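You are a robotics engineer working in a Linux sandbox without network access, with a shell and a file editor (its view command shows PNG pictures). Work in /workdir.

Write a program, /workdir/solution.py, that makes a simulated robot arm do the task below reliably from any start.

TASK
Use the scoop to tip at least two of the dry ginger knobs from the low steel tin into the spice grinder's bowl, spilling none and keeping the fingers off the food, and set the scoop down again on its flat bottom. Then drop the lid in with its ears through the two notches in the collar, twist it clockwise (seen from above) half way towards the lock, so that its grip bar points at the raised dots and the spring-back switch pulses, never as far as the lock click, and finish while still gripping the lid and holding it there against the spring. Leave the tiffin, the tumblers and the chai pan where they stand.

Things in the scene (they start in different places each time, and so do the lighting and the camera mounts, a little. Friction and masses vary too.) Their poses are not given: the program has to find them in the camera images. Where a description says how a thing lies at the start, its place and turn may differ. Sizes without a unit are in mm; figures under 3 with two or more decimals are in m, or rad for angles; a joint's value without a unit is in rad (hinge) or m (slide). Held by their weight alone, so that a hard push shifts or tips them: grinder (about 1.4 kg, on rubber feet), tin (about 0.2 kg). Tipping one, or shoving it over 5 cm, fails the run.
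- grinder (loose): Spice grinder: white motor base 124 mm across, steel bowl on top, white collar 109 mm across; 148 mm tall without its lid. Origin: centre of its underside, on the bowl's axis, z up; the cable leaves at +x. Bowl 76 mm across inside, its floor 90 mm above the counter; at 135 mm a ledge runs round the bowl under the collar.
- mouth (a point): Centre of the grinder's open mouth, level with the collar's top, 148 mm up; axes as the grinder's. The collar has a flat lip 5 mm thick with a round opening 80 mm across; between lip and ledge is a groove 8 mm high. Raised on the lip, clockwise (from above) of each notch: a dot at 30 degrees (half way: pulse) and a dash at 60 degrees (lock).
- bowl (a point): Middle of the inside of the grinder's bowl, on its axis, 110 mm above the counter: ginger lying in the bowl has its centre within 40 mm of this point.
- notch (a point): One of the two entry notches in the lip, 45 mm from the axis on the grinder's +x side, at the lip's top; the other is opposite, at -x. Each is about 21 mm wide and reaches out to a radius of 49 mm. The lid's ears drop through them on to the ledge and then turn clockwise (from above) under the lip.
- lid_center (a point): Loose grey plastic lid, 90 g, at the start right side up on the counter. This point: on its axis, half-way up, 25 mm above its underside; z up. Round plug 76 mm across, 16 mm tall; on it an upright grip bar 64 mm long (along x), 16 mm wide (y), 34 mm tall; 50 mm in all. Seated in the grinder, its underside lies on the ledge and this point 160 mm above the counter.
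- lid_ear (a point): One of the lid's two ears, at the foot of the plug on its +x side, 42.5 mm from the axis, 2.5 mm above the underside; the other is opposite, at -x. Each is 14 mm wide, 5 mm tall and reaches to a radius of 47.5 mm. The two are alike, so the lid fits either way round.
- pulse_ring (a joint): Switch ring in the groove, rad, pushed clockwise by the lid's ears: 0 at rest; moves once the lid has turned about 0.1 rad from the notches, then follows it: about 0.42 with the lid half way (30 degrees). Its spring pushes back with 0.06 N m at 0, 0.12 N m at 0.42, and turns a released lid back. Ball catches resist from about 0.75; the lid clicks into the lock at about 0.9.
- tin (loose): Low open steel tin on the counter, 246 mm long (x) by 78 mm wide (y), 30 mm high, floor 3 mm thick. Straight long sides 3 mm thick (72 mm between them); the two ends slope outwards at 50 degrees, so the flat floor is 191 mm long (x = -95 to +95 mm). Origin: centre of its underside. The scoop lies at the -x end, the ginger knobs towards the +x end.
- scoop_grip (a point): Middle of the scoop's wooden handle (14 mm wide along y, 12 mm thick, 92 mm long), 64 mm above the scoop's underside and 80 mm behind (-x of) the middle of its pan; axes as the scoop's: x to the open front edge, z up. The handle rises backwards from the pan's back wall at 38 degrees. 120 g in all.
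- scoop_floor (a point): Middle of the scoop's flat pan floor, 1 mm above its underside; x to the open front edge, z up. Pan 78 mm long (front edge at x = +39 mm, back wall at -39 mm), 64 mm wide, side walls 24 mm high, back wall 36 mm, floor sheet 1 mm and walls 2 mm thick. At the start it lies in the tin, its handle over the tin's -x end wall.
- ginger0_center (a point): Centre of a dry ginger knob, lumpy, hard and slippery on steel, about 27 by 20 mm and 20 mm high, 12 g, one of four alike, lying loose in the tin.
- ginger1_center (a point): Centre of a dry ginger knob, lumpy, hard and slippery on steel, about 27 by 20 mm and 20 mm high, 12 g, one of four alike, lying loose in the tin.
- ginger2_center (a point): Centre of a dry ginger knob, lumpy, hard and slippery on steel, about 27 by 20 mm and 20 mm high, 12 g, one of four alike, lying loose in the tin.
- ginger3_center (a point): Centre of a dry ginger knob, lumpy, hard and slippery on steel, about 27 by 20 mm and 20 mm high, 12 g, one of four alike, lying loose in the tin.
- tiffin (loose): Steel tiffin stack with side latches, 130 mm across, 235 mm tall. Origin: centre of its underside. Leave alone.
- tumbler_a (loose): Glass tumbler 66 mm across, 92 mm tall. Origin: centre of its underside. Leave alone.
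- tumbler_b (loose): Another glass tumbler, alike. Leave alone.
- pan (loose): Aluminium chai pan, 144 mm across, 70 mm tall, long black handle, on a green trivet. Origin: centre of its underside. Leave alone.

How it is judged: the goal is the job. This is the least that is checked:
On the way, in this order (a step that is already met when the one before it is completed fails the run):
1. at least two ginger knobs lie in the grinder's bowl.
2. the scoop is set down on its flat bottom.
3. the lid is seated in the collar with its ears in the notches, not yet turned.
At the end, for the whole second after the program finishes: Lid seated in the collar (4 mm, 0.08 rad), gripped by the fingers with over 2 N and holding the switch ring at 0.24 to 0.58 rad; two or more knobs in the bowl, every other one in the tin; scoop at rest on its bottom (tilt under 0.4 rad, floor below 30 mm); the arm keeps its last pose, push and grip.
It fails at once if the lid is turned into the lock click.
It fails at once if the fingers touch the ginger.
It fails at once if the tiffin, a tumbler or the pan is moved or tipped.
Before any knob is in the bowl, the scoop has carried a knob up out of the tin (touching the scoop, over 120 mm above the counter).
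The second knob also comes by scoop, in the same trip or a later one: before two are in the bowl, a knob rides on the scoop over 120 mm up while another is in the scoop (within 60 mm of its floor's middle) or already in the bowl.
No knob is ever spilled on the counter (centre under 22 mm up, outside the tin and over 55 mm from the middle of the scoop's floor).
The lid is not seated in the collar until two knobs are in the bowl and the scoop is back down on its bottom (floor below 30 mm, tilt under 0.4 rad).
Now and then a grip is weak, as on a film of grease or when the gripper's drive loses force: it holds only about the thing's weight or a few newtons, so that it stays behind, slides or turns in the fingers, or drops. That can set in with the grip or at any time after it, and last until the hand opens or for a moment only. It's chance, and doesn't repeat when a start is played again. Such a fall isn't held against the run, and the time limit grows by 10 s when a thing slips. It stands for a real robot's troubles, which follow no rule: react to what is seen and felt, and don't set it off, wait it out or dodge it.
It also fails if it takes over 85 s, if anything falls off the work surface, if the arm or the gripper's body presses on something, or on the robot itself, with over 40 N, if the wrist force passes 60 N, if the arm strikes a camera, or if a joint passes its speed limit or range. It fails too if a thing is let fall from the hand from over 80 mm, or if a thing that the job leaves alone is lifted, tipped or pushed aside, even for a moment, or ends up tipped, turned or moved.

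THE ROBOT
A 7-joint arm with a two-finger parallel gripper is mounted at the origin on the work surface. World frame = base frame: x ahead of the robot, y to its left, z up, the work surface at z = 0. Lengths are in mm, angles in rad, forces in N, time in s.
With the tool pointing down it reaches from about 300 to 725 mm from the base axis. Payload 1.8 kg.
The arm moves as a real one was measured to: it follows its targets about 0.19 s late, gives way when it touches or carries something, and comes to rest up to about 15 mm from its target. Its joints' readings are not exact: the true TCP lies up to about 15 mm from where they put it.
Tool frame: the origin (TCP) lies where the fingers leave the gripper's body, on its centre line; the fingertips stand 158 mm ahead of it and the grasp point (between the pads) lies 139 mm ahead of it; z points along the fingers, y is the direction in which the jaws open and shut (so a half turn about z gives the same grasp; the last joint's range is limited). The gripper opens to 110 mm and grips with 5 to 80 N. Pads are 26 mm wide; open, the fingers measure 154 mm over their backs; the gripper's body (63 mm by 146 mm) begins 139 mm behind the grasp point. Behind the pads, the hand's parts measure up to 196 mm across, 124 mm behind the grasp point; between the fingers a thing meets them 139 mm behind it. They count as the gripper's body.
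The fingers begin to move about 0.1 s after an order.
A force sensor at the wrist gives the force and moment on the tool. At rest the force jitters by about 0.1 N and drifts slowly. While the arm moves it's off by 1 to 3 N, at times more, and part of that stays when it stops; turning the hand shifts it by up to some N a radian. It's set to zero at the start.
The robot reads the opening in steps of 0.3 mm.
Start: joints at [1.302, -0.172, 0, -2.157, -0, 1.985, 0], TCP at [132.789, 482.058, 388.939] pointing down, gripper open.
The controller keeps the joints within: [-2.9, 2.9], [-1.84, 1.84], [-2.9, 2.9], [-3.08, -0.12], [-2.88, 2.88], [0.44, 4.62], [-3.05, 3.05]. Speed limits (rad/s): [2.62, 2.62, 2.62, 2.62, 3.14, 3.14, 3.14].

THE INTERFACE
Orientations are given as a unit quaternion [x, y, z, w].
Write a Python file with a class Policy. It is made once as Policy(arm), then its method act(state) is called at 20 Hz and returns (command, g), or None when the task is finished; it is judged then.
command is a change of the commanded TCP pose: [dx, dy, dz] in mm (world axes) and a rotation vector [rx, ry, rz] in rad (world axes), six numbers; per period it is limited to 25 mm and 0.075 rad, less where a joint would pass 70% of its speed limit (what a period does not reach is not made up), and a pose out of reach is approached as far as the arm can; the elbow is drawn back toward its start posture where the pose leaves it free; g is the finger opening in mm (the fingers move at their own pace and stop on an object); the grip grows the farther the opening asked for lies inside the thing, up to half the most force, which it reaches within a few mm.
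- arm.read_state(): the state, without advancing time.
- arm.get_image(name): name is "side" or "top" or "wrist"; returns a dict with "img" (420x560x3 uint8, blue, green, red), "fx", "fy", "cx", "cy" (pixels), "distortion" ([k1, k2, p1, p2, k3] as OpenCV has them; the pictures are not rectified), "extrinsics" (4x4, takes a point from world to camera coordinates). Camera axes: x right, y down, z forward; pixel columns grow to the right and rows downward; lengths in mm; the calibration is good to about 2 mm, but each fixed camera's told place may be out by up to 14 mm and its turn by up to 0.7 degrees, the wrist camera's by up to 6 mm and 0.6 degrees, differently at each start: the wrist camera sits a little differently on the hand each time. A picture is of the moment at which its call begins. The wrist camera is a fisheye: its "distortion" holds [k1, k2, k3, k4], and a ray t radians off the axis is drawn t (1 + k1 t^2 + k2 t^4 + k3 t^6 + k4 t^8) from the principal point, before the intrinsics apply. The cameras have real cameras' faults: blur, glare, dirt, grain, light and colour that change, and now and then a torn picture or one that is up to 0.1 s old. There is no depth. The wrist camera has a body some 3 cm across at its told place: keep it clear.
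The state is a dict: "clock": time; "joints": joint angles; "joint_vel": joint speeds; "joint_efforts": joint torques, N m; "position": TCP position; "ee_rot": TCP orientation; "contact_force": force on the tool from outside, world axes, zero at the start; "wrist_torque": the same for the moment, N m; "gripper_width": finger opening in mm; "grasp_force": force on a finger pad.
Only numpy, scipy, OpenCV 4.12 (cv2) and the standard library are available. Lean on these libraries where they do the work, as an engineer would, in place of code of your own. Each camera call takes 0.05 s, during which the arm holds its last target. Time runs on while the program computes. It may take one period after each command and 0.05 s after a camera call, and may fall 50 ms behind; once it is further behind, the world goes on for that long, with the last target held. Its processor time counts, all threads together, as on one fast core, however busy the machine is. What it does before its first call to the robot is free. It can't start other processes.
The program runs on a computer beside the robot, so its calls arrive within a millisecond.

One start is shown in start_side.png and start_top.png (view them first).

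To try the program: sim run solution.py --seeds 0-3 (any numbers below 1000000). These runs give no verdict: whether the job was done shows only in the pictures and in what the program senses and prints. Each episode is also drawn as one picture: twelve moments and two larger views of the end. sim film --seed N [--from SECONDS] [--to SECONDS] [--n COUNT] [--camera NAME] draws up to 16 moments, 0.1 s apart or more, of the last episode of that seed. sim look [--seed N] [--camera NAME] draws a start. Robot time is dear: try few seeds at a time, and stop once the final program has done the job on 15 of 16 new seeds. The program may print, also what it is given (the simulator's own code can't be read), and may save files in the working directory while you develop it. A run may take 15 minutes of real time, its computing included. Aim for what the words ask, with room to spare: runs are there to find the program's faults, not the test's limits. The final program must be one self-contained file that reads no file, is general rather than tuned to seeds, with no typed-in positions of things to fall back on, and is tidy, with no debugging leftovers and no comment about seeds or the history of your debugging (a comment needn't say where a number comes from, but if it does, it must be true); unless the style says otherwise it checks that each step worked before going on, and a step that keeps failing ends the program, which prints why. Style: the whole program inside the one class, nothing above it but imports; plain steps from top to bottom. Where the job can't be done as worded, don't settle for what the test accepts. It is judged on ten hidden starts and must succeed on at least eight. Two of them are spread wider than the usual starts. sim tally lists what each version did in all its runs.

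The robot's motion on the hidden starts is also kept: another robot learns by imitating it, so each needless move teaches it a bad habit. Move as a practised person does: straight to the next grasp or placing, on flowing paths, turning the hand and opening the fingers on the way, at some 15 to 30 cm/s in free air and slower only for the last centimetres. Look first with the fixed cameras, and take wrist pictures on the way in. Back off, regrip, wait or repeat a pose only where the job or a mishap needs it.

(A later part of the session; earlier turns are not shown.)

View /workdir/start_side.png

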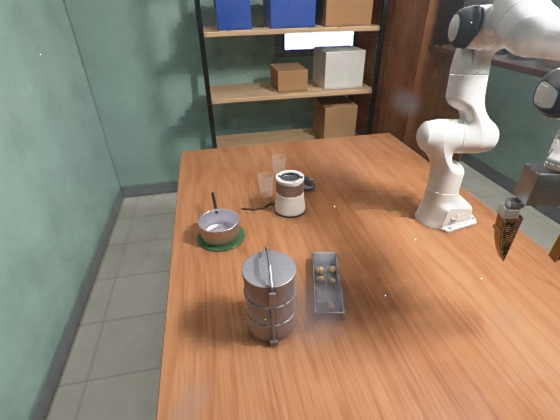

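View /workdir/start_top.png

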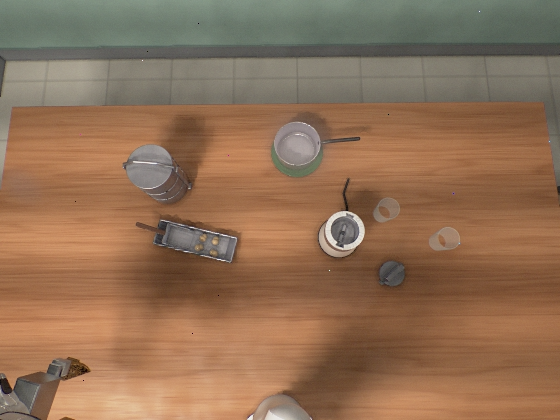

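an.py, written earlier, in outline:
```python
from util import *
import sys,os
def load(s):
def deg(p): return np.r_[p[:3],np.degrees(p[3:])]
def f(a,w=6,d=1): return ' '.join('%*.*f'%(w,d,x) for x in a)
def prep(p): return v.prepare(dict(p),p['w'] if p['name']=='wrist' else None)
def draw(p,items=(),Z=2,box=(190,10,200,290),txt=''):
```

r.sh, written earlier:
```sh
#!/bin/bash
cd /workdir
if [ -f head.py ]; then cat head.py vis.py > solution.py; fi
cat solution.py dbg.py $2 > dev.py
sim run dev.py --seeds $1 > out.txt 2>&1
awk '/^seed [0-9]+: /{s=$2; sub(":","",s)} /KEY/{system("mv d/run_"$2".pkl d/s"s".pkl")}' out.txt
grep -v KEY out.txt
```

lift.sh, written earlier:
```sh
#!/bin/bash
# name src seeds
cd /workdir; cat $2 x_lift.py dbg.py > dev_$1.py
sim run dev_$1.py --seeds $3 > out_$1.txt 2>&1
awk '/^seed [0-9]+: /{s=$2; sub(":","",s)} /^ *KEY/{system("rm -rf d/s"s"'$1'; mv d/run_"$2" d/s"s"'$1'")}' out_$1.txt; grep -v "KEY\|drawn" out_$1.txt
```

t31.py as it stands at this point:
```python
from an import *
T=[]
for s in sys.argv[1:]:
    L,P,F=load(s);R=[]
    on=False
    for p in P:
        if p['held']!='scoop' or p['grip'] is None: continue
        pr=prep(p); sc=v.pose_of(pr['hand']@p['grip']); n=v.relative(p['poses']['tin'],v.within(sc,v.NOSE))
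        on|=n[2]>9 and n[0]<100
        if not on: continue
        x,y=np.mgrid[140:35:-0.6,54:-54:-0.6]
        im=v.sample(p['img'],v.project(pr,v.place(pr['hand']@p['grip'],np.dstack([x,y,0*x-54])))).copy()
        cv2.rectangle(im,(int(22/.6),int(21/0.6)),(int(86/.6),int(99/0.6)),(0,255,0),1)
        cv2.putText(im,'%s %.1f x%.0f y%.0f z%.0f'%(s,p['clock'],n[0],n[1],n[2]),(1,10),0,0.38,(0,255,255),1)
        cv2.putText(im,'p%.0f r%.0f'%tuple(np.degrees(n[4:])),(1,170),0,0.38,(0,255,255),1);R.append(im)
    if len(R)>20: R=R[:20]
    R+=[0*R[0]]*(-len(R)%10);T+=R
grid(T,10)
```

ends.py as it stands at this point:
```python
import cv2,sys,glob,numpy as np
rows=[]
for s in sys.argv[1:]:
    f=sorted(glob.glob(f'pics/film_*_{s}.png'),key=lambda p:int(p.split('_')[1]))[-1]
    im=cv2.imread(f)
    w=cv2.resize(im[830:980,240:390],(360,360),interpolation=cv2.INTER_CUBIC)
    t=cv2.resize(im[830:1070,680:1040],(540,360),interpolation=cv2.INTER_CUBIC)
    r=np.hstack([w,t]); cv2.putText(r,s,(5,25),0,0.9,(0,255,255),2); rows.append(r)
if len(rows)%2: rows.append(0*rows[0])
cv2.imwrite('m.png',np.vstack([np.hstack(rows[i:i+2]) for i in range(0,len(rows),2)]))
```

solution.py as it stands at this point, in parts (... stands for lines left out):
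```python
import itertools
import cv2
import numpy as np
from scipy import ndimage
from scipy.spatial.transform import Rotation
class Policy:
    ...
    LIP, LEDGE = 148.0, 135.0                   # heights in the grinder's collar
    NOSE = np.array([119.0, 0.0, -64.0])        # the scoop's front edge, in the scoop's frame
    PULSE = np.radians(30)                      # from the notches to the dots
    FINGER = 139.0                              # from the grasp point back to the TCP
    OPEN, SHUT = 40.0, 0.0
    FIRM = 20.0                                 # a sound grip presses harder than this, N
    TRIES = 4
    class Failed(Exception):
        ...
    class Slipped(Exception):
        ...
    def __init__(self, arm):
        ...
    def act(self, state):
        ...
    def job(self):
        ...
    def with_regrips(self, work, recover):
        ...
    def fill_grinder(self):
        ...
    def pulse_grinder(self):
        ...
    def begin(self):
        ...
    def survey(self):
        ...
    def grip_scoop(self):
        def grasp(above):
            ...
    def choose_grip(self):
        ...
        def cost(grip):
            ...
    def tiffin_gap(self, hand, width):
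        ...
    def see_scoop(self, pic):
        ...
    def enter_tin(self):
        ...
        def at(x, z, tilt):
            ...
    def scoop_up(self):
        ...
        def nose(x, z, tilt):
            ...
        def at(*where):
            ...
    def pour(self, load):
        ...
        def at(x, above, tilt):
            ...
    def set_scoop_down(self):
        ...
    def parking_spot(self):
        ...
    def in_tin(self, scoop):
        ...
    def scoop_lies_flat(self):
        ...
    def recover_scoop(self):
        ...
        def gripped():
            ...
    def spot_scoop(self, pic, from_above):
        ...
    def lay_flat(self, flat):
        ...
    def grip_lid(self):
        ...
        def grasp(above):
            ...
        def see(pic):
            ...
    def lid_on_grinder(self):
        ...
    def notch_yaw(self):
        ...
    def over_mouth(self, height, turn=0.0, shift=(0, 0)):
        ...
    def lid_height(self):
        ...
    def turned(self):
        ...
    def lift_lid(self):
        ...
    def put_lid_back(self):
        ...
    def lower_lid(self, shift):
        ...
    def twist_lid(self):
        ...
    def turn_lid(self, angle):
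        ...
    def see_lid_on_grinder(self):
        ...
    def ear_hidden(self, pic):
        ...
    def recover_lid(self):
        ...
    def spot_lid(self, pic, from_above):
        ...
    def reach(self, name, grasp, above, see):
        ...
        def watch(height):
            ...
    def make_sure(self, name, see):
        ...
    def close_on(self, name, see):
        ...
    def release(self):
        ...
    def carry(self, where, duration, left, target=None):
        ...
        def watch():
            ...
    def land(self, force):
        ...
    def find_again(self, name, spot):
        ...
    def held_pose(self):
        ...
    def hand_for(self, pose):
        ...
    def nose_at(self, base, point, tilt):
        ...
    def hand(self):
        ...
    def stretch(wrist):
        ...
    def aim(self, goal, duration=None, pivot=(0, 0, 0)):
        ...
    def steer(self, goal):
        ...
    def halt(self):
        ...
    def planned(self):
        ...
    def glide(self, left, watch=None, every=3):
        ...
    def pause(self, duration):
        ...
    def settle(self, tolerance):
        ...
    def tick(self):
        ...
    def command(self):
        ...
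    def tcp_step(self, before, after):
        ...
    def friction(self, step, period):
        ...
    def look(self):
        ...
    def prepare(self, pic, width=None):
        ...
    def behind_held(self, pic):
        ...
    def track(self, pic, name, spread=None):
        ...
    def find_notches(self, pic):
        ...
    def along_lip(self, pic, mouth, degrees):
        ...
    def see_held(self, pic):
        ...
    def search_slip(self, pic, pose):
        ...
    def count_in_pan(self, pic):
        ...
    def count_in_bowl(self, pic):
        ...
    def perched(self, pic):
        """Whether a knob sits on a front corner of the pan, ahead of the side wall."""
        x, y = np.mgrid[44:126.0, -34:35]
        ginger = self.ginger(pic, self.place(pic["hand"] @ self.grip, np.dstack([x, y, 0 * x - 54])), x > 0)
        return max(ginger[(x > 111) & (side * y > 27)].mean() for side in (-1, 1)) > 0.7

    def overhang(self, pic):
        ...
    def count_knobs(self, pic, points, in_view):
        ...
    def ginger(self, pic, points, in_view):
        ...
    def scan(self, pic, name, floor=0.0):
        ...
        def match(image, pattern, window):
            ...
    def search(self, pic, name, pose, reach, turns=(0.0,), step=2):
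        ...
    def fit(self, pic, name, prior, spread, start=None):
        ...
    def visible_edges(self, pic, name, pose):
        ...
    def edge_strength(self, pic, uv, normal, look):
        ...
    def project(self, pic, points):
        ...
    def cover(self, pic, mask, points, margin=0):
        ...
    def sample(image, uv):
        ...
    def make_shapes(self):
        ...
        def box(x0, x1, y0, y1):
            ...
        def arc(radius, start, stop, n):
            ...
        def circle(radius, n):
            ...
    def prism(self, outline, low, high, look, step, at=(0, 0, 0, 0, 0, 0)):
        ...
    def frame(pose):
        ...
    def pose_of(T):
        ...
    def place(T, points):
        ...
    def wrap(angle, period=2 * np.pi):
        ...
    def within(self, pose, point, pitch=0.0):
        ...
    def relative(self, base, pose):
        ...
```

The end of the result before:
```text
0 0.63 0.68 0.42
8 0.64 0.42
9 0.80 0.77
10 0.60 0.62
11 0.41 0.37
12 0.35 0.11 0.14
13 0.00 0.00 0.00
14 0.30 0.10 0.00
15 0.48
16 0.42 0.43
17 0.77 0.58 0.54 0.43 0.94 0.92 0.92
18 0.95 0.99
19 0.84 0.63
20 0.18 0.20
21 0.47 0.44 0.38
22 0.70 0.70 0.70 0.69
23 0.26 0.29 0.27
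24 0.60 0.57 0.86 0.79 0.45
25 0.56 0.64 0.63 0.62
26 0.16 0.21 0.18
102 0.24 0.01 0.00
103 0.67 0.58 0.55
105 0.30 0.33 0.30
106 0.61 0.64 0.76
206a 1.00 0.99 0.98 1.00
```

```bash
cd /workdir; sed -i 's/for side in (-1, 1)) > 0.7$/for side in (-1, 1)) > 0.8/' solution.py; ./lift.sh b solution.py 206,17,18; sed -i 's/if len(R)>20: R=R\[:20\]/if len(R)>30: R=R[-30:]/' t31.py; python3 t31.py 206b 17b 18b
```

View /workdir/m.png

```text
seed 206: ran (12.99 s, 0.49 s of it while the program computed)
  peaks (forces smoothed over 0.04 s; joint_speed as a share of its limit): {'wrist_N': 4.8, 'joint_speed': 0.41}
  printed:
    load 3 3
    Stopped: end of test
seed 17: ran (11.64 s, 0.24 s of it while the program computed)
  peaks (forces smoothed over 0.04 s; joint_speed as a share of its limit): {'wrist_N': 5.03, 'joint_speed': 0.41}
  printed:
    load 2 2
    Stopped: end of test
seed 18: ran (13.16 s, 0.51 s of it while the program computed)
  peaks (forces smoothed over 0.04 s; joint_speed as a share of its limit): {'wrist_N': 4.13, 'joint_speed': 0.38}
  printed:
    load 3 3
    Stopped: end of test
3 run
```

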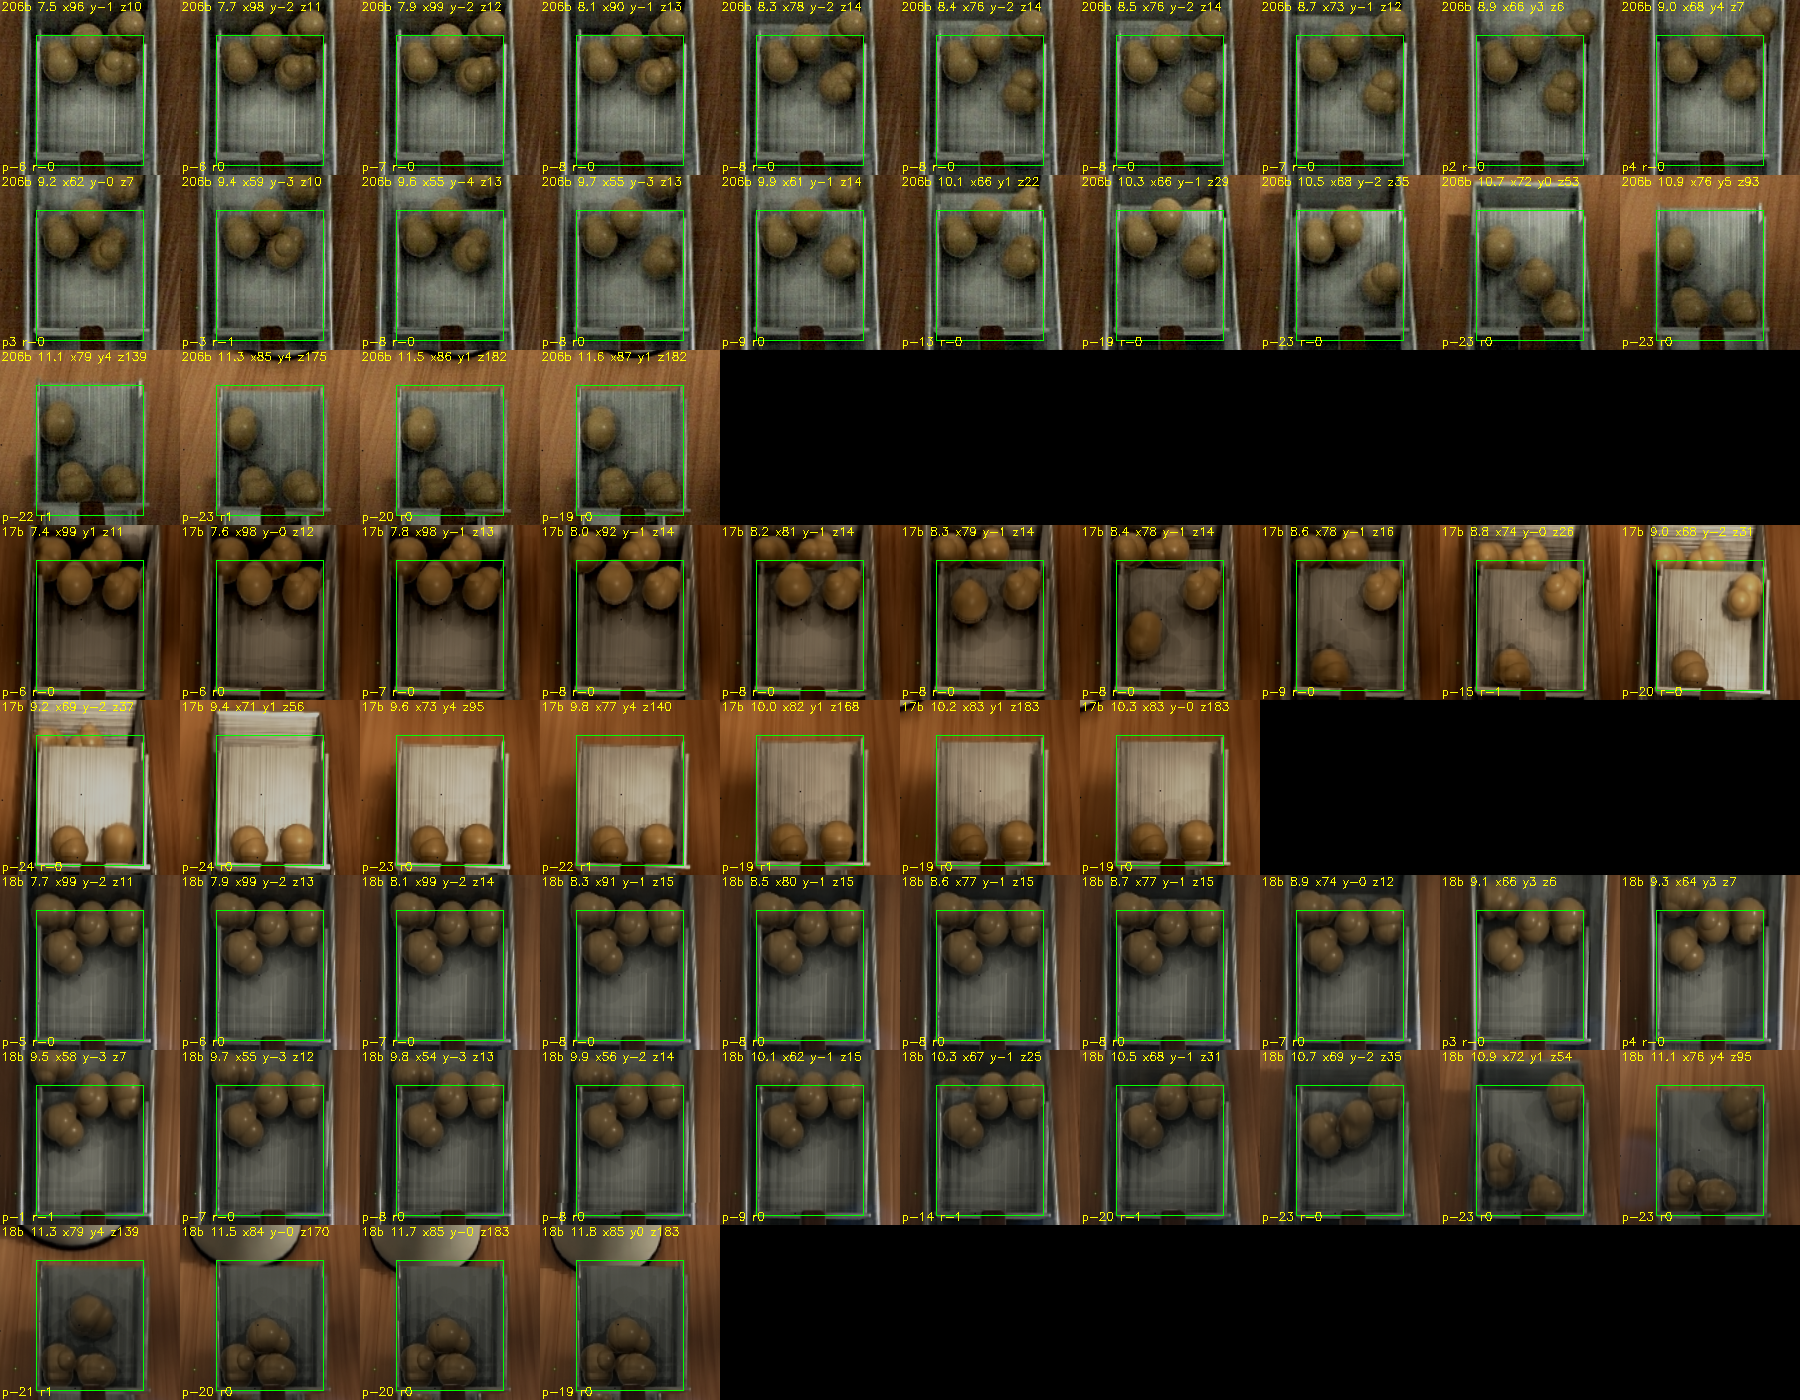

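```bash
cd /workdir; sed -i 's/for side in (-1, 1)) > 0.8$/for side in (-1, 1)) > 0.75/' solution.py; sim run solution.py --seeds 300-307 | grep -v drawn; sim tally | tail -1; cat > ends.py <<'E'
import cv2,sys,glob,numpy as np
rows=[]
for s in sys.argv[1:]:
    f=sorted(glob.glob(f'pics/film_*_{s}.png'),key=lambda p:int(p.split('_')[1]))[-1]
    im=cv2.imread(f)
    w=cv2.resize(im[840:960,265:365],(300,360),interpolation=cv2.INTER_CUBIC)
    t=cv2.resize(im[800:1100,660:1060],(480,360),interpolation=cv2.INTER_CUBIC)
    d=cv2.resize(im[450+75:450+205,900+110:900+240],(360,360),interpolation=cv2.INTER_CUBIC)
    r=np.hstack([w,t,d]); cv2.putText(r,s,(5,25),0,0.9,(0,255,255),2); rows.append(r)
if len(rows)%2: rows.append(0*rows[0])
cv2.imwrite('m.png',np.vstack([np.hstack(rows[i:i+2]) for i in range(0,len(rows),2)]))
E
python3 ends.py 300 301 302 303 304 305 306 307
```

View /workdir/m.png

```text
seed 300: ran (27.51 s, 0.51 s of it while the program computed)
  peaks (forces smoothed over 0.04 s; joint_speed as a share of its limit): {'wrist_N': 7.22, 'joint_speed': 0.54}
  printed:
    Done: 3 knobs in the bowl, lid held at 30 degrees.
seed 301: ran (71.03 s, 0.42 s of it while the program computed)
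  peaks (forces smoothed over 0.04 s; joint_speed as a share of its limit): {'wrist_N': 13.02, 'joint_speed': 0.45}
  printed:
    7.2 s: the grip on the scoop has gone weak
    40.1 s: the lid has slid in the fingers
    50.6 s: the lid has caught on the lip
    52.7 s: the lid has caught on the lip
    54.9 s: the lid has caught on the lip
    57.0 s: the lid has caught on the lip
    60.4 s: the lid won't go through the notches
    Done: 3 knobs in the bowl, lid held at 29 degrees.
seed 302: ran (30.02 s, 0.53 s of it while the program computed)
  peaks (forces smoothed over 0.04 s; joint_speed as a share of its limit): {'wrist_N': 6.03, 'joint_speed': 0.38}
  printed:
    Done: 4 knobs in the bowl, lid held at 28 degrees.
seed 303: ran (16.21 s, 0.56 s of it while the program computed)
  peaks (forces smoothed over 0.04 s; joint_speed as a share of its limit): {'wrist_N': 4.47, 'joint_speed': 0.41}
  printed:
    Stopped: the knobs stick in the scoop
seed 304: ran (31.01 s, 0.46 s of it while the program computed)
  peaks (forces smoothed over 0.04 s; joint_speed as a share of its limit): {'wrist_N': 7.44, 'joint_speed': 0.41}
  printed:
    Done: 3 knobs in the bowl, lid held at 29 degrees.
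seed 305: ran (27.92 s, 0.42 s of it while the program computed)
  peaks (forces smoothed over 0.04 s; joint_speed as a share of its limit): {'wrist_N': 7.14, 'joint_speed': 0.54}
  printed:
    Done: 4 knobs in the bowl, lid held at 27 degrees.
seed 306: ran (30.62 s, 0.47 s of it while the program computed)
  peaks (forces smoothed over 0.04 s; joint_speed as a share of its limit): {'wrist_N': 7.89, 'joint_speed': 0.54}
  printed:
    Done: 4 knobs in the bowl, lid held at 30 degrees.
seed 307: ran (33.64 s, 0.49 s of it while the program computed)
  peaks (forces smoothed over 0.04 s; joint_speed as a share of its limit): {'wrist_N': 27.41, 'joint_speed': 0.41}
  printed:
    21.4 s: the grip on the lid has gone weak
    Done: 2 knobs in the bowl, lid held at 29 degrees.
8 run
version 28, solution.py as it stands: 8 runs, on seeds 300-307; peak wrist force 27 N, highest fall 65 mm, largest shift of a thing to be left alone 0 mm
```

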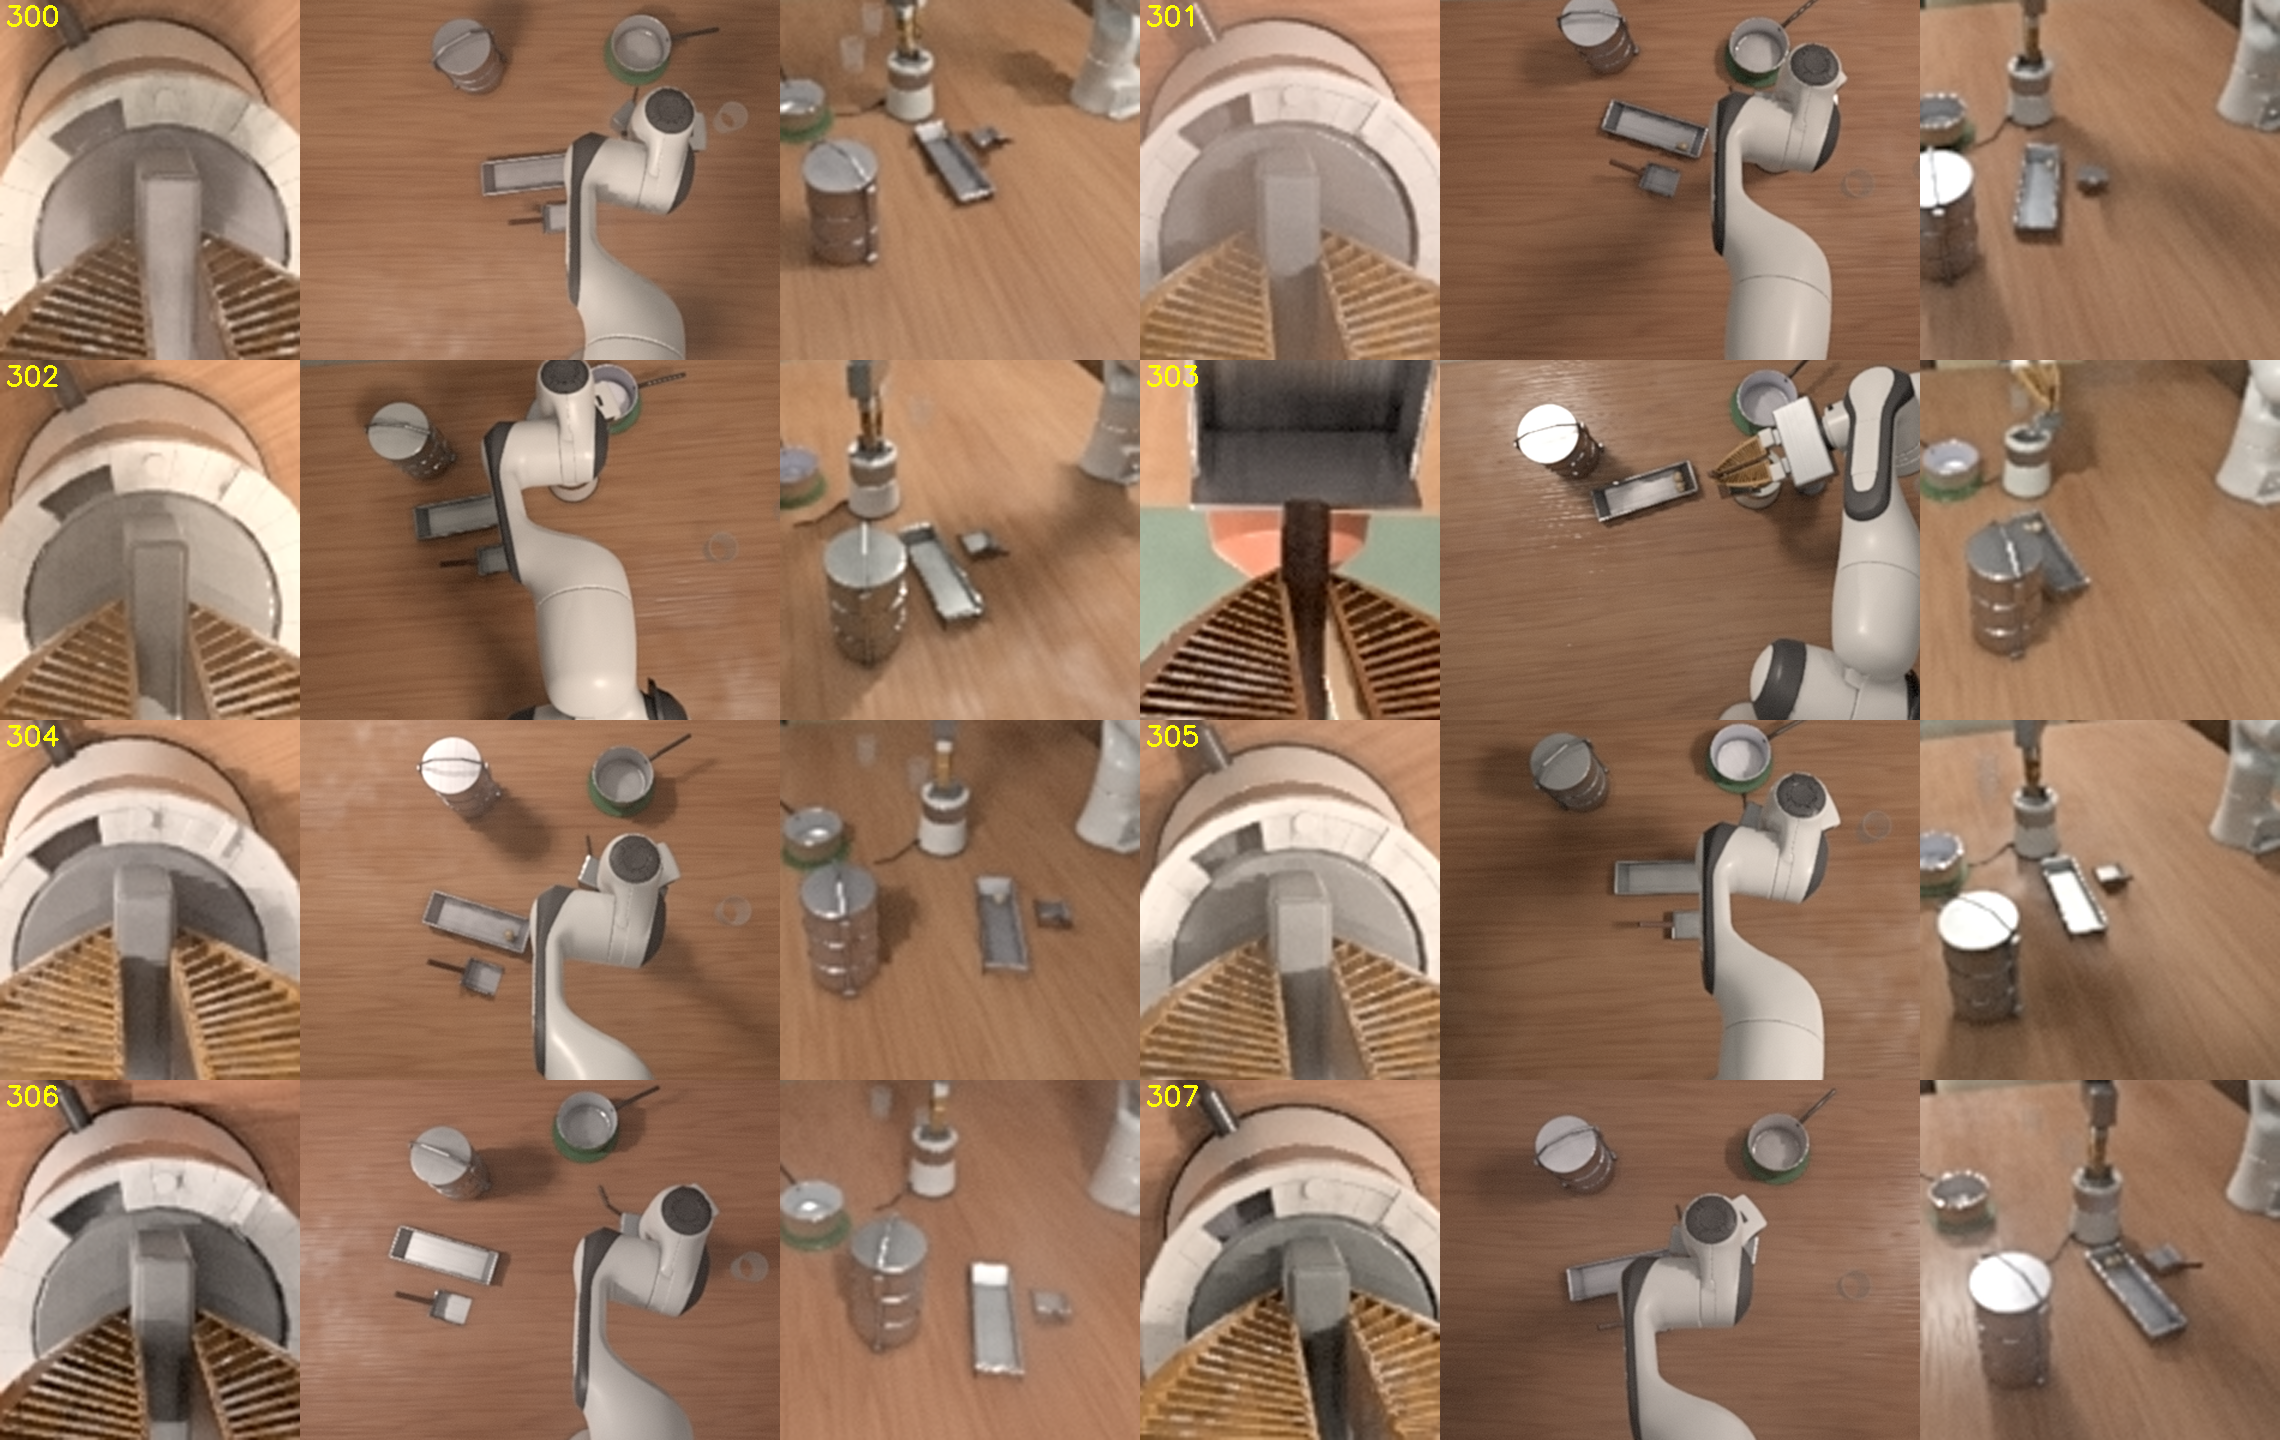

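```bash
cd /workdir; sim film --seed 303 --from 9 --to 16.2 --n 16 --camera wrist; sim film --seed 301 --from 5 --to 38 --n 16 --camera wrist;  sim film --seed 301 --from 38.5 --to 58 --n 16 --camera wrist; sim film --seed 307 --from 19.5 --to 33 --n 16 --camera wrist; sim film --seed 300 --from 7 --to 16 --n 16 --camera wrist
```

```text
picture: /workdir/pics/part_8_303.png
picture: /workdir/pics/part_9_301.png
picture: /workdir/pics/part_10_301.png
picture: /workdir/pics/part_11_307.png
picture: /workdir/pics/part_12_300.png
```

View /workdir/pics/part_8_303.png

View /workdir/pics/part_9_301.png

View /workdir/pics/part_10_301.png

View /workdir/pics/part_11_307.png

View /workdir/pics/part_12_300.png

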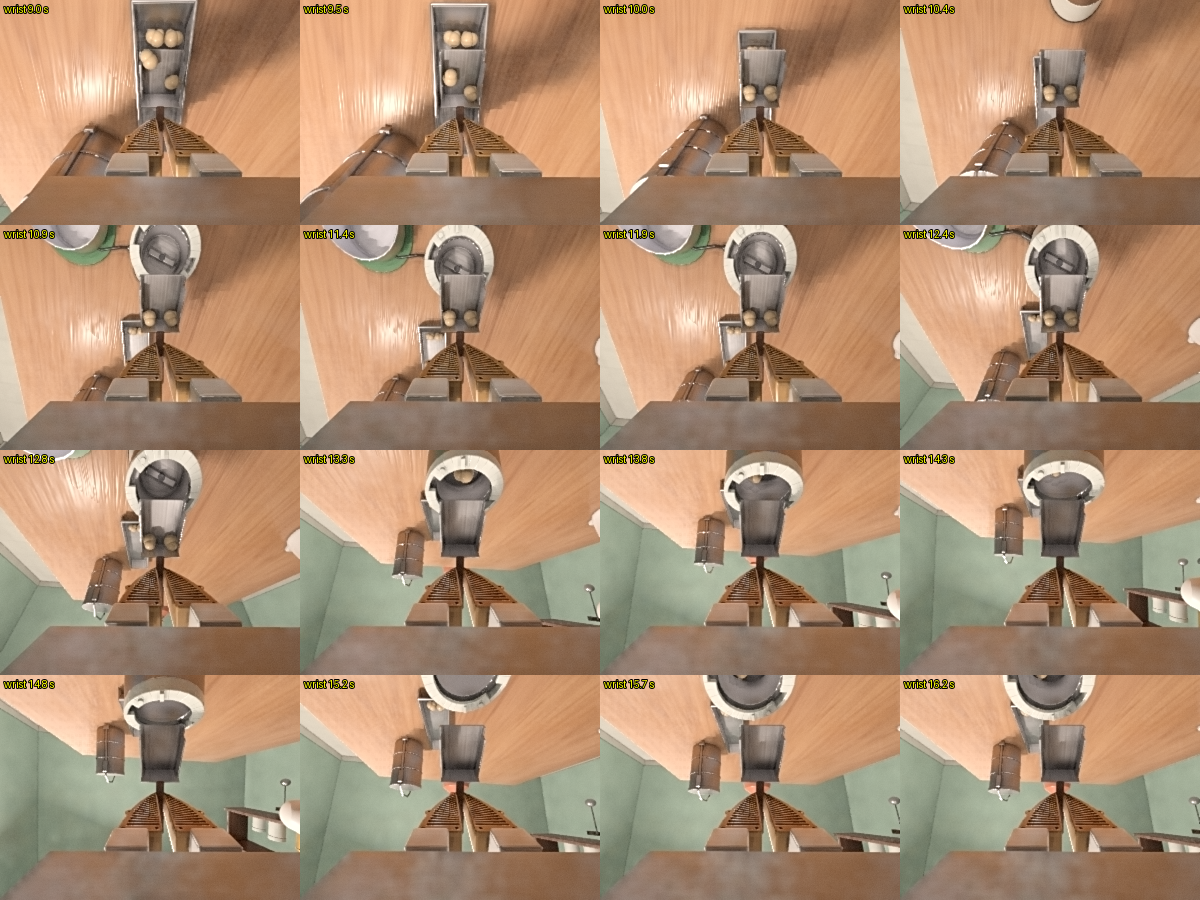

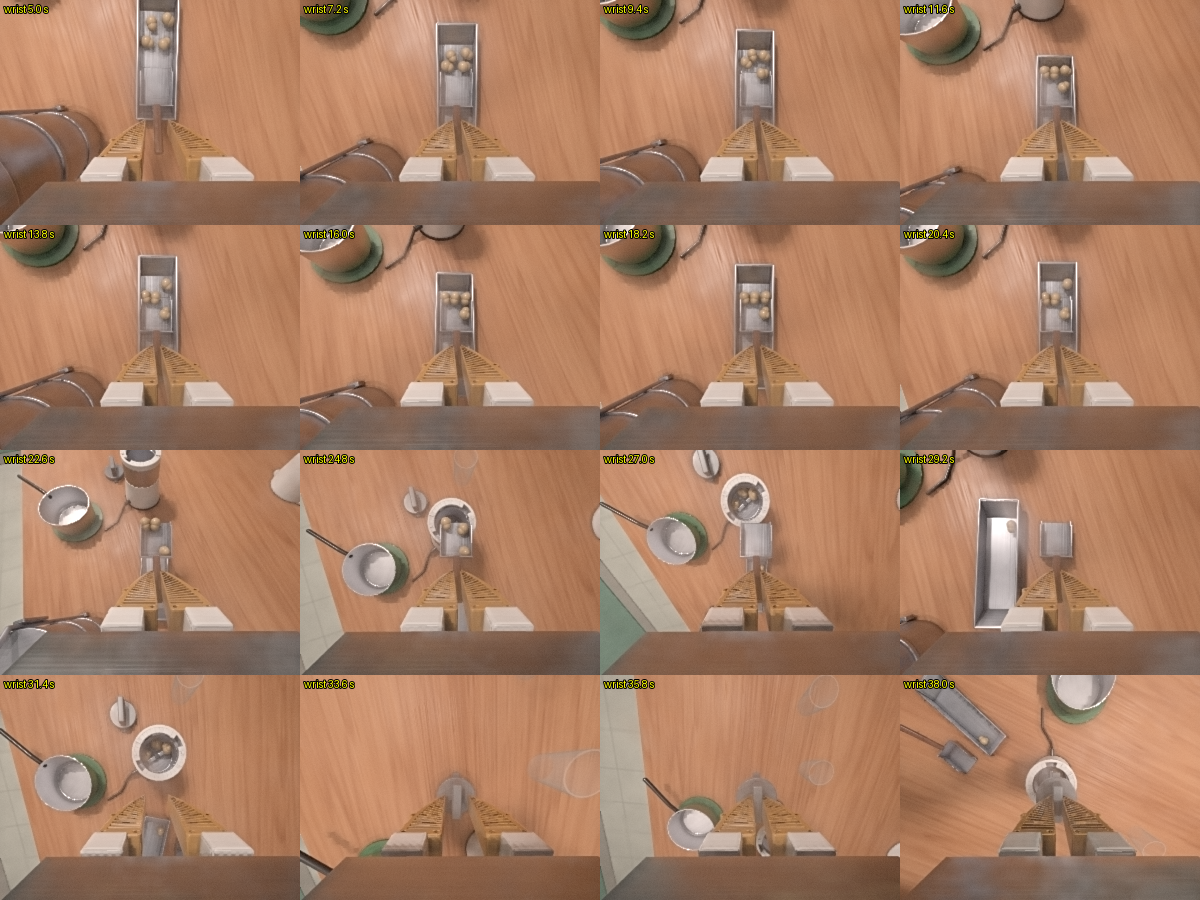

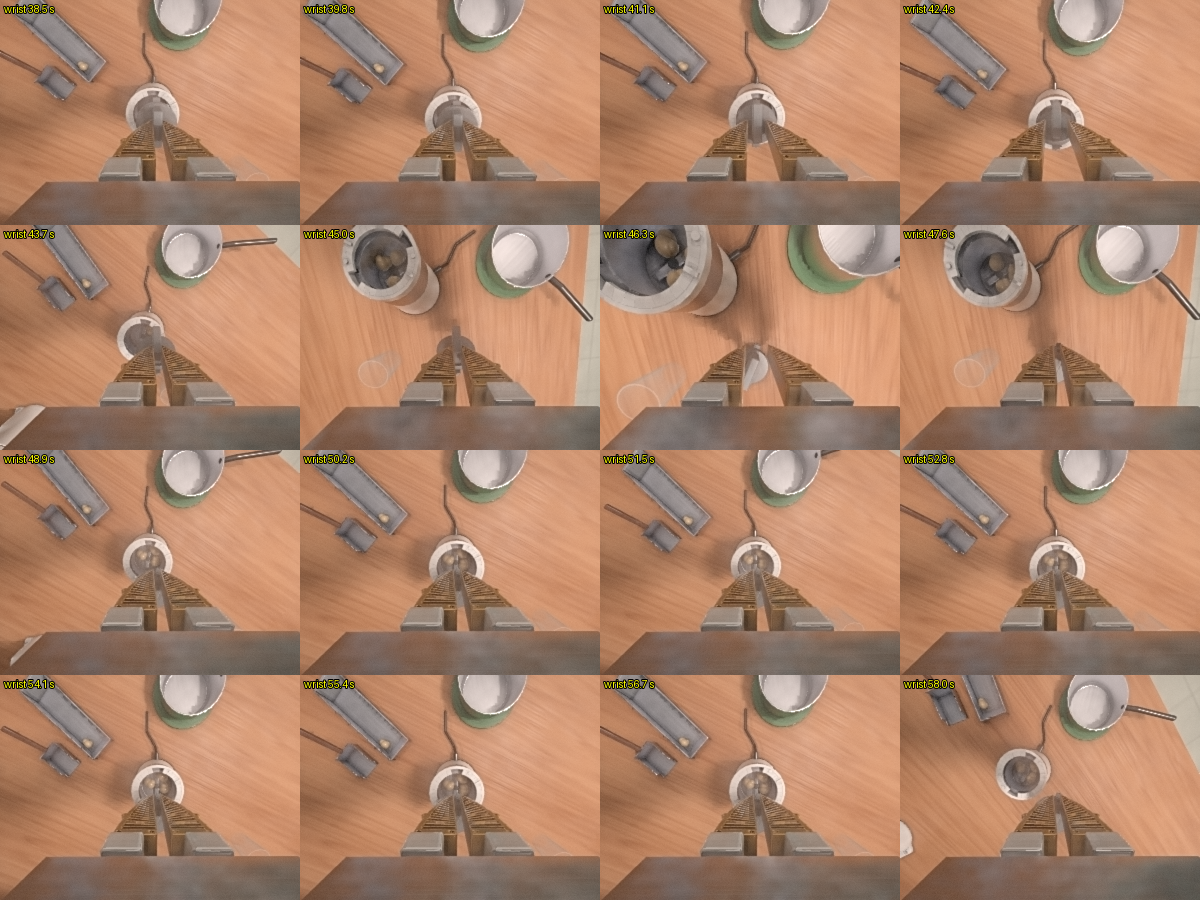

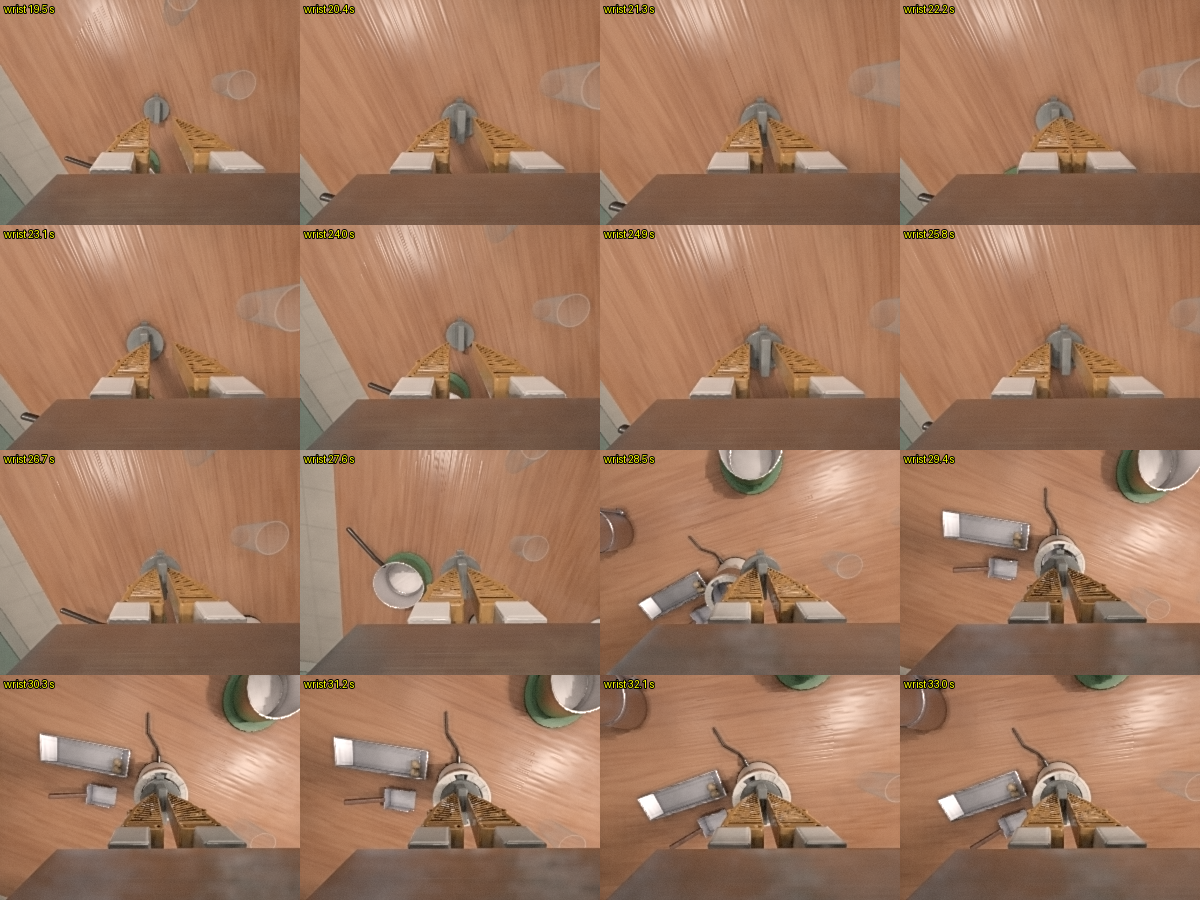

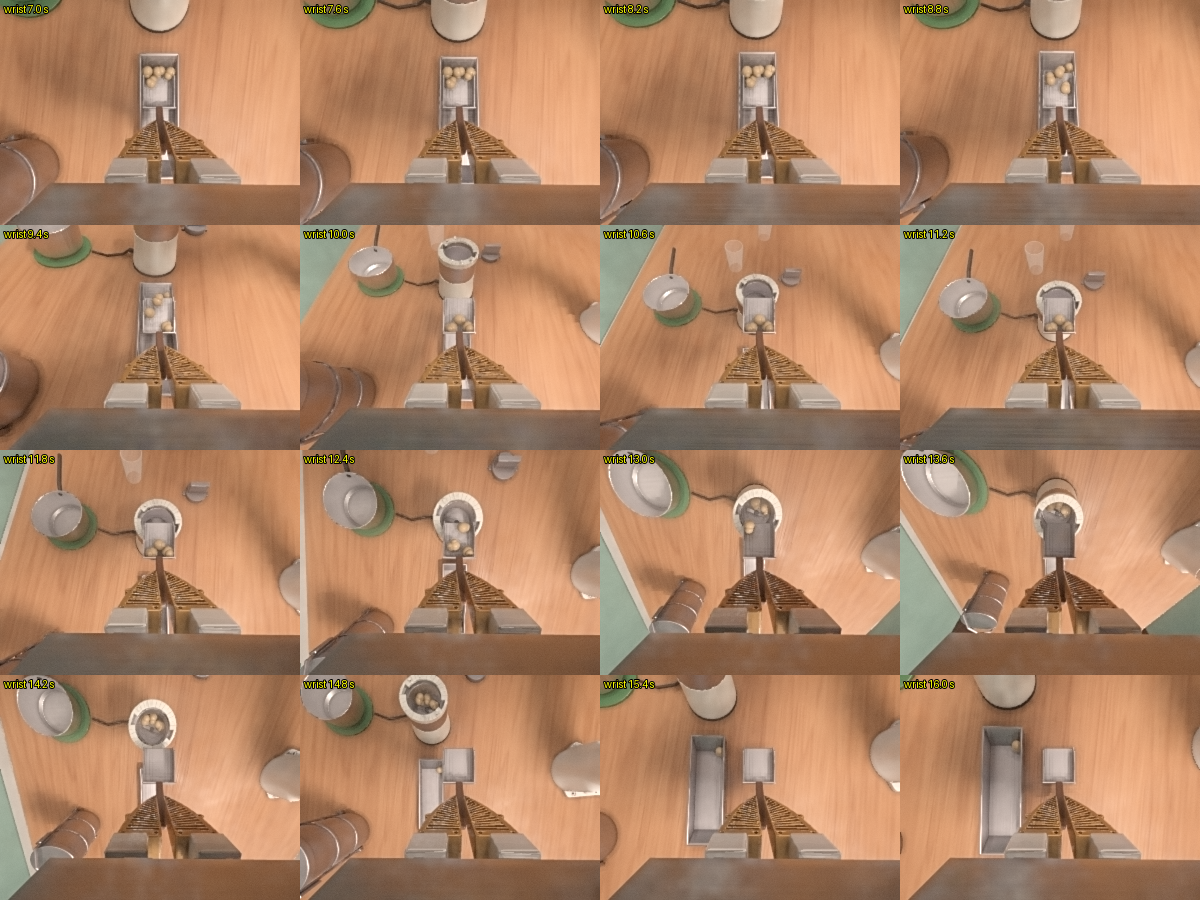

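```bash
cd /workdir; ./r.sh 303; cat > t34.py <<'E'
from an import *
T=[]
for s in sys.argv[1:]:
    L,P,F=load(s)
    for p in P:
        if not(p['phase'].startswith('pour') and p['held']=='scoop'): continue
        pr=prep(p);v.grip=p['grip'];sc=v.pose_of(pr['hand']@p['grip'])
        x,y=np.mgrid[30:130.0,-40:41]
        pts=v.place(pr['hand']@p['grip'],np.dstack([x,y,0*x-54]))
        g=v.ginger(pr,pts,(abs(y)<=30)&(x<116)&(x>=44))
        im=cv2.resize(v.sample(p['img'],v.project(pr,pts))[::-1,::-1],None,fx=2,fy=2,interpolation=cv2.INTER_CUBIC)
        im=cv2.convertScaleAbs(im,alpha=1.6)
        cs,_=cv2.findContours(cv2.resize(g[::-1,::-1].astype(np.uint8),None,fx=2,fy=2,interpolation=0),1,1);cv2.drawContours(im,cs,-1,(0,0,255),1)
        cv2.rectangle(im,(20,28),(142,172),(0,255,0),1)
        cv2.putText(im,'%s %.1f p%.0f n%d'%(s,p['clock'],np.degrees(sc[4]),v.count_in_pan(pr)),(3,195),0,0.45,(0,255,255),1);T.append(im)
grid(T,10)
E
python3 t34.py 303
```

View /workdir/m.png

```text
seed 303: ran (15.84 s, 0.19 s of it while the program computed)
  peaks (forces smoothed over 0.04 s; joint_speed as a share of its limit): {'wrist_N': 4.77, 'joint_speed': 0.41}
  printed:
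    Stopped: the knobs stick in the scoop
seed 303 drawn, picture: /workdir/pics/film_102_303.png
1 run
```

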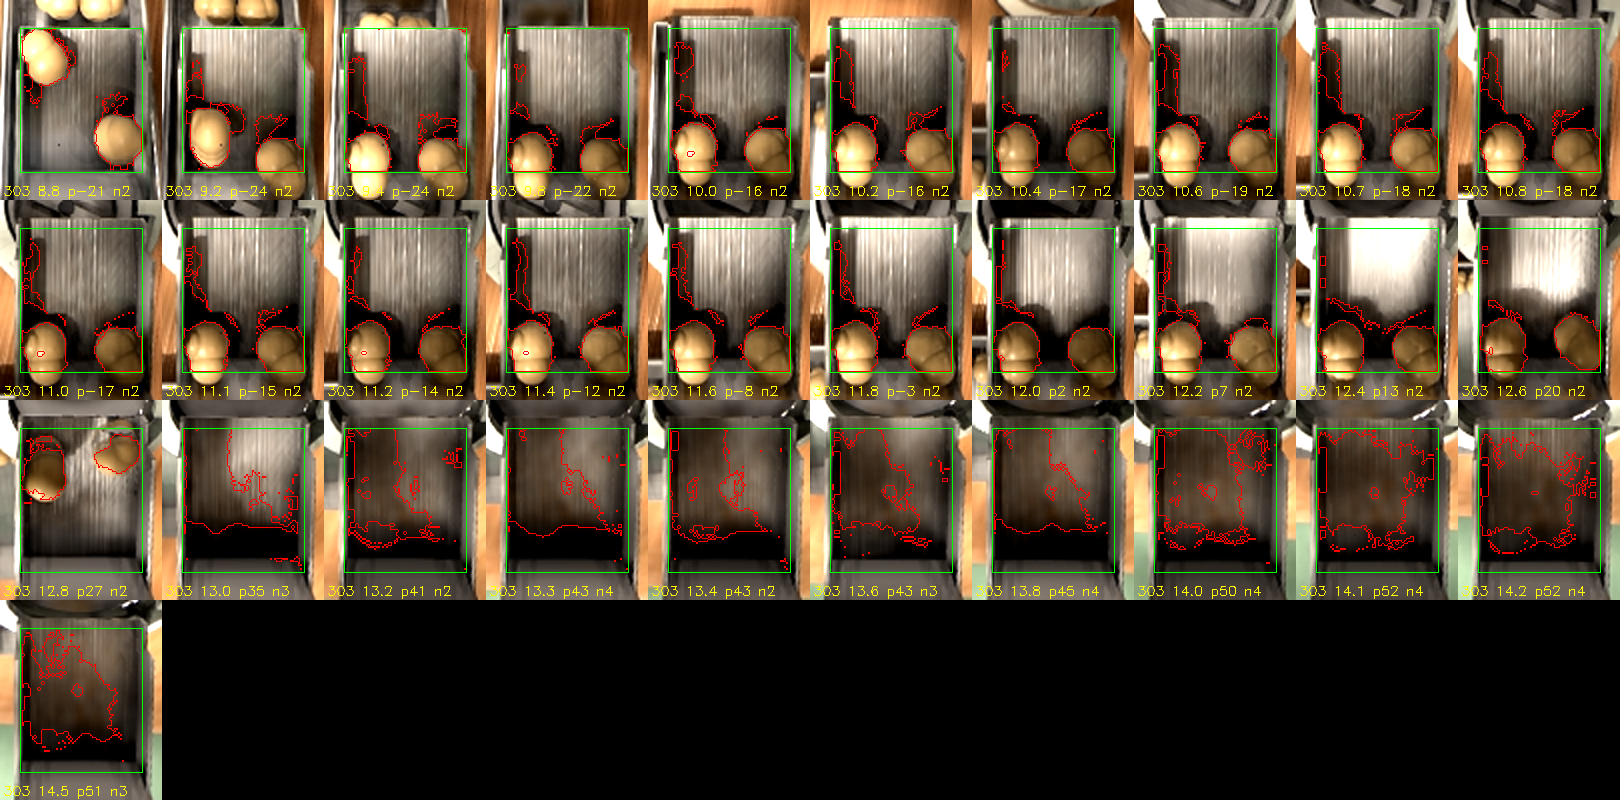

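```bash
cd /workdir; cat > t35.py <<'E'
from an import *
for s in (303,8,9,10,11,12,13,14,15,16,17,18,19,20,21,22,23,24,25,26,102,103,105,106):
    L,P,F=load(s);a=[];b=[]
    for p in P:
        if not(p['phase'].startswith('pour') and p['held']=='scoop'): continue
        pr=prep(p);sc=v.pose_of(pr['hand']@p['grip'])
        x,y=np.mgrid[44:116.0,-30:31]
        pts=v.place(pr['hand']@p['grip'],np.dstack([x,y,0*x-54]))
        blue,green,_=cv2.split(cv2.medianBlur(v.sample(pr["img"],v.project(pr,pts)),5)*1.0)
        ye=(green-blue)/(green+blue+20); st,mo=np.percentile(ye,(15,96)).clip(-.02)
        if -.33<sc[4]<-.15 and sc[2]>150: a.append(mo-st)
        if sc[4]>.68: b.append((mo-st,np.percentile(ye,90)-st))
    if a and b: print(s,'loaded %.2f..%.2f'%(min(a),max(a)),'empty 96%%: %.2f 90%%: %.2f'%tuple(np.max(b,0)))
E
python3 t35.py
```

```text
303 loaded 0.20..0.28 empty 96%: 0.22 90%: 0.17
8 loaded 0.22..0.23 empty 96%: 0.02 90%: 0.02
9 loaded 0.13..0.14 empty 96%: 0.02 90%: 0.02
10 loaded 0.23..0.23 empty 96%: 0.02 90%: 0.01
11 loaded 0.20..0.21 empty 96%: 0.03 90%: 0.02
12 loaded 0.21..0.25 empty 96%: 0.06 90%: 0.04
13 loaded 0.22..0.24 empty 96%: 0.05 90%: 0.03
14 loaded 0.21..0.21 empty 96%: 0.02 90%: 0.02
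15 loaded 0.17..0.20 empty 96%: 0.00 90%: -0.00
16 loaded 0.17..0.19 empty 96%: 0.01 90%: 0.01
17 loaded 0.29..0.34 empty 96%: 0.10 90%: 0.07
18 loaded 0.17..0.17 empty 96%: 0.03 90%: 0.03
19 loaded 0.26..0.34 empty 96%: 0.03 90%: 0.02
20 loaded 0.25..0.28 empty 96%: 0.01 90%: -0.00
21 loaded 0.26..0.30 empty 96%: 0.08 90%: 0.06
22 loaded 0.17..0.24 empty 96%: 0.02 90%: 0.01
23 loaded 0.17..0.17 empty 96%: 0.04 90%: 0.03
24 loaded 0.16..0.16 empty 96%: 0.41 90%: 0.33
25 loaded 0.27..0.29 empty 96%: 0.03 90%: 0.02
26 loaded 0.12..0.15 empty 96%: 0.05 90%: 0.05
102 loaded 0.19..0.20 empty 96%: 0.01 90%: 0.01
103 loaded 0.12..0.16 empty 96%: 0.03 90%: 0.03
105 loaded 0.16..0.17 empty 96%: 0.03 90%: 0.03
106 loaded 0.23..0.24 empty 96%: 0.02 90%: 0.02
```

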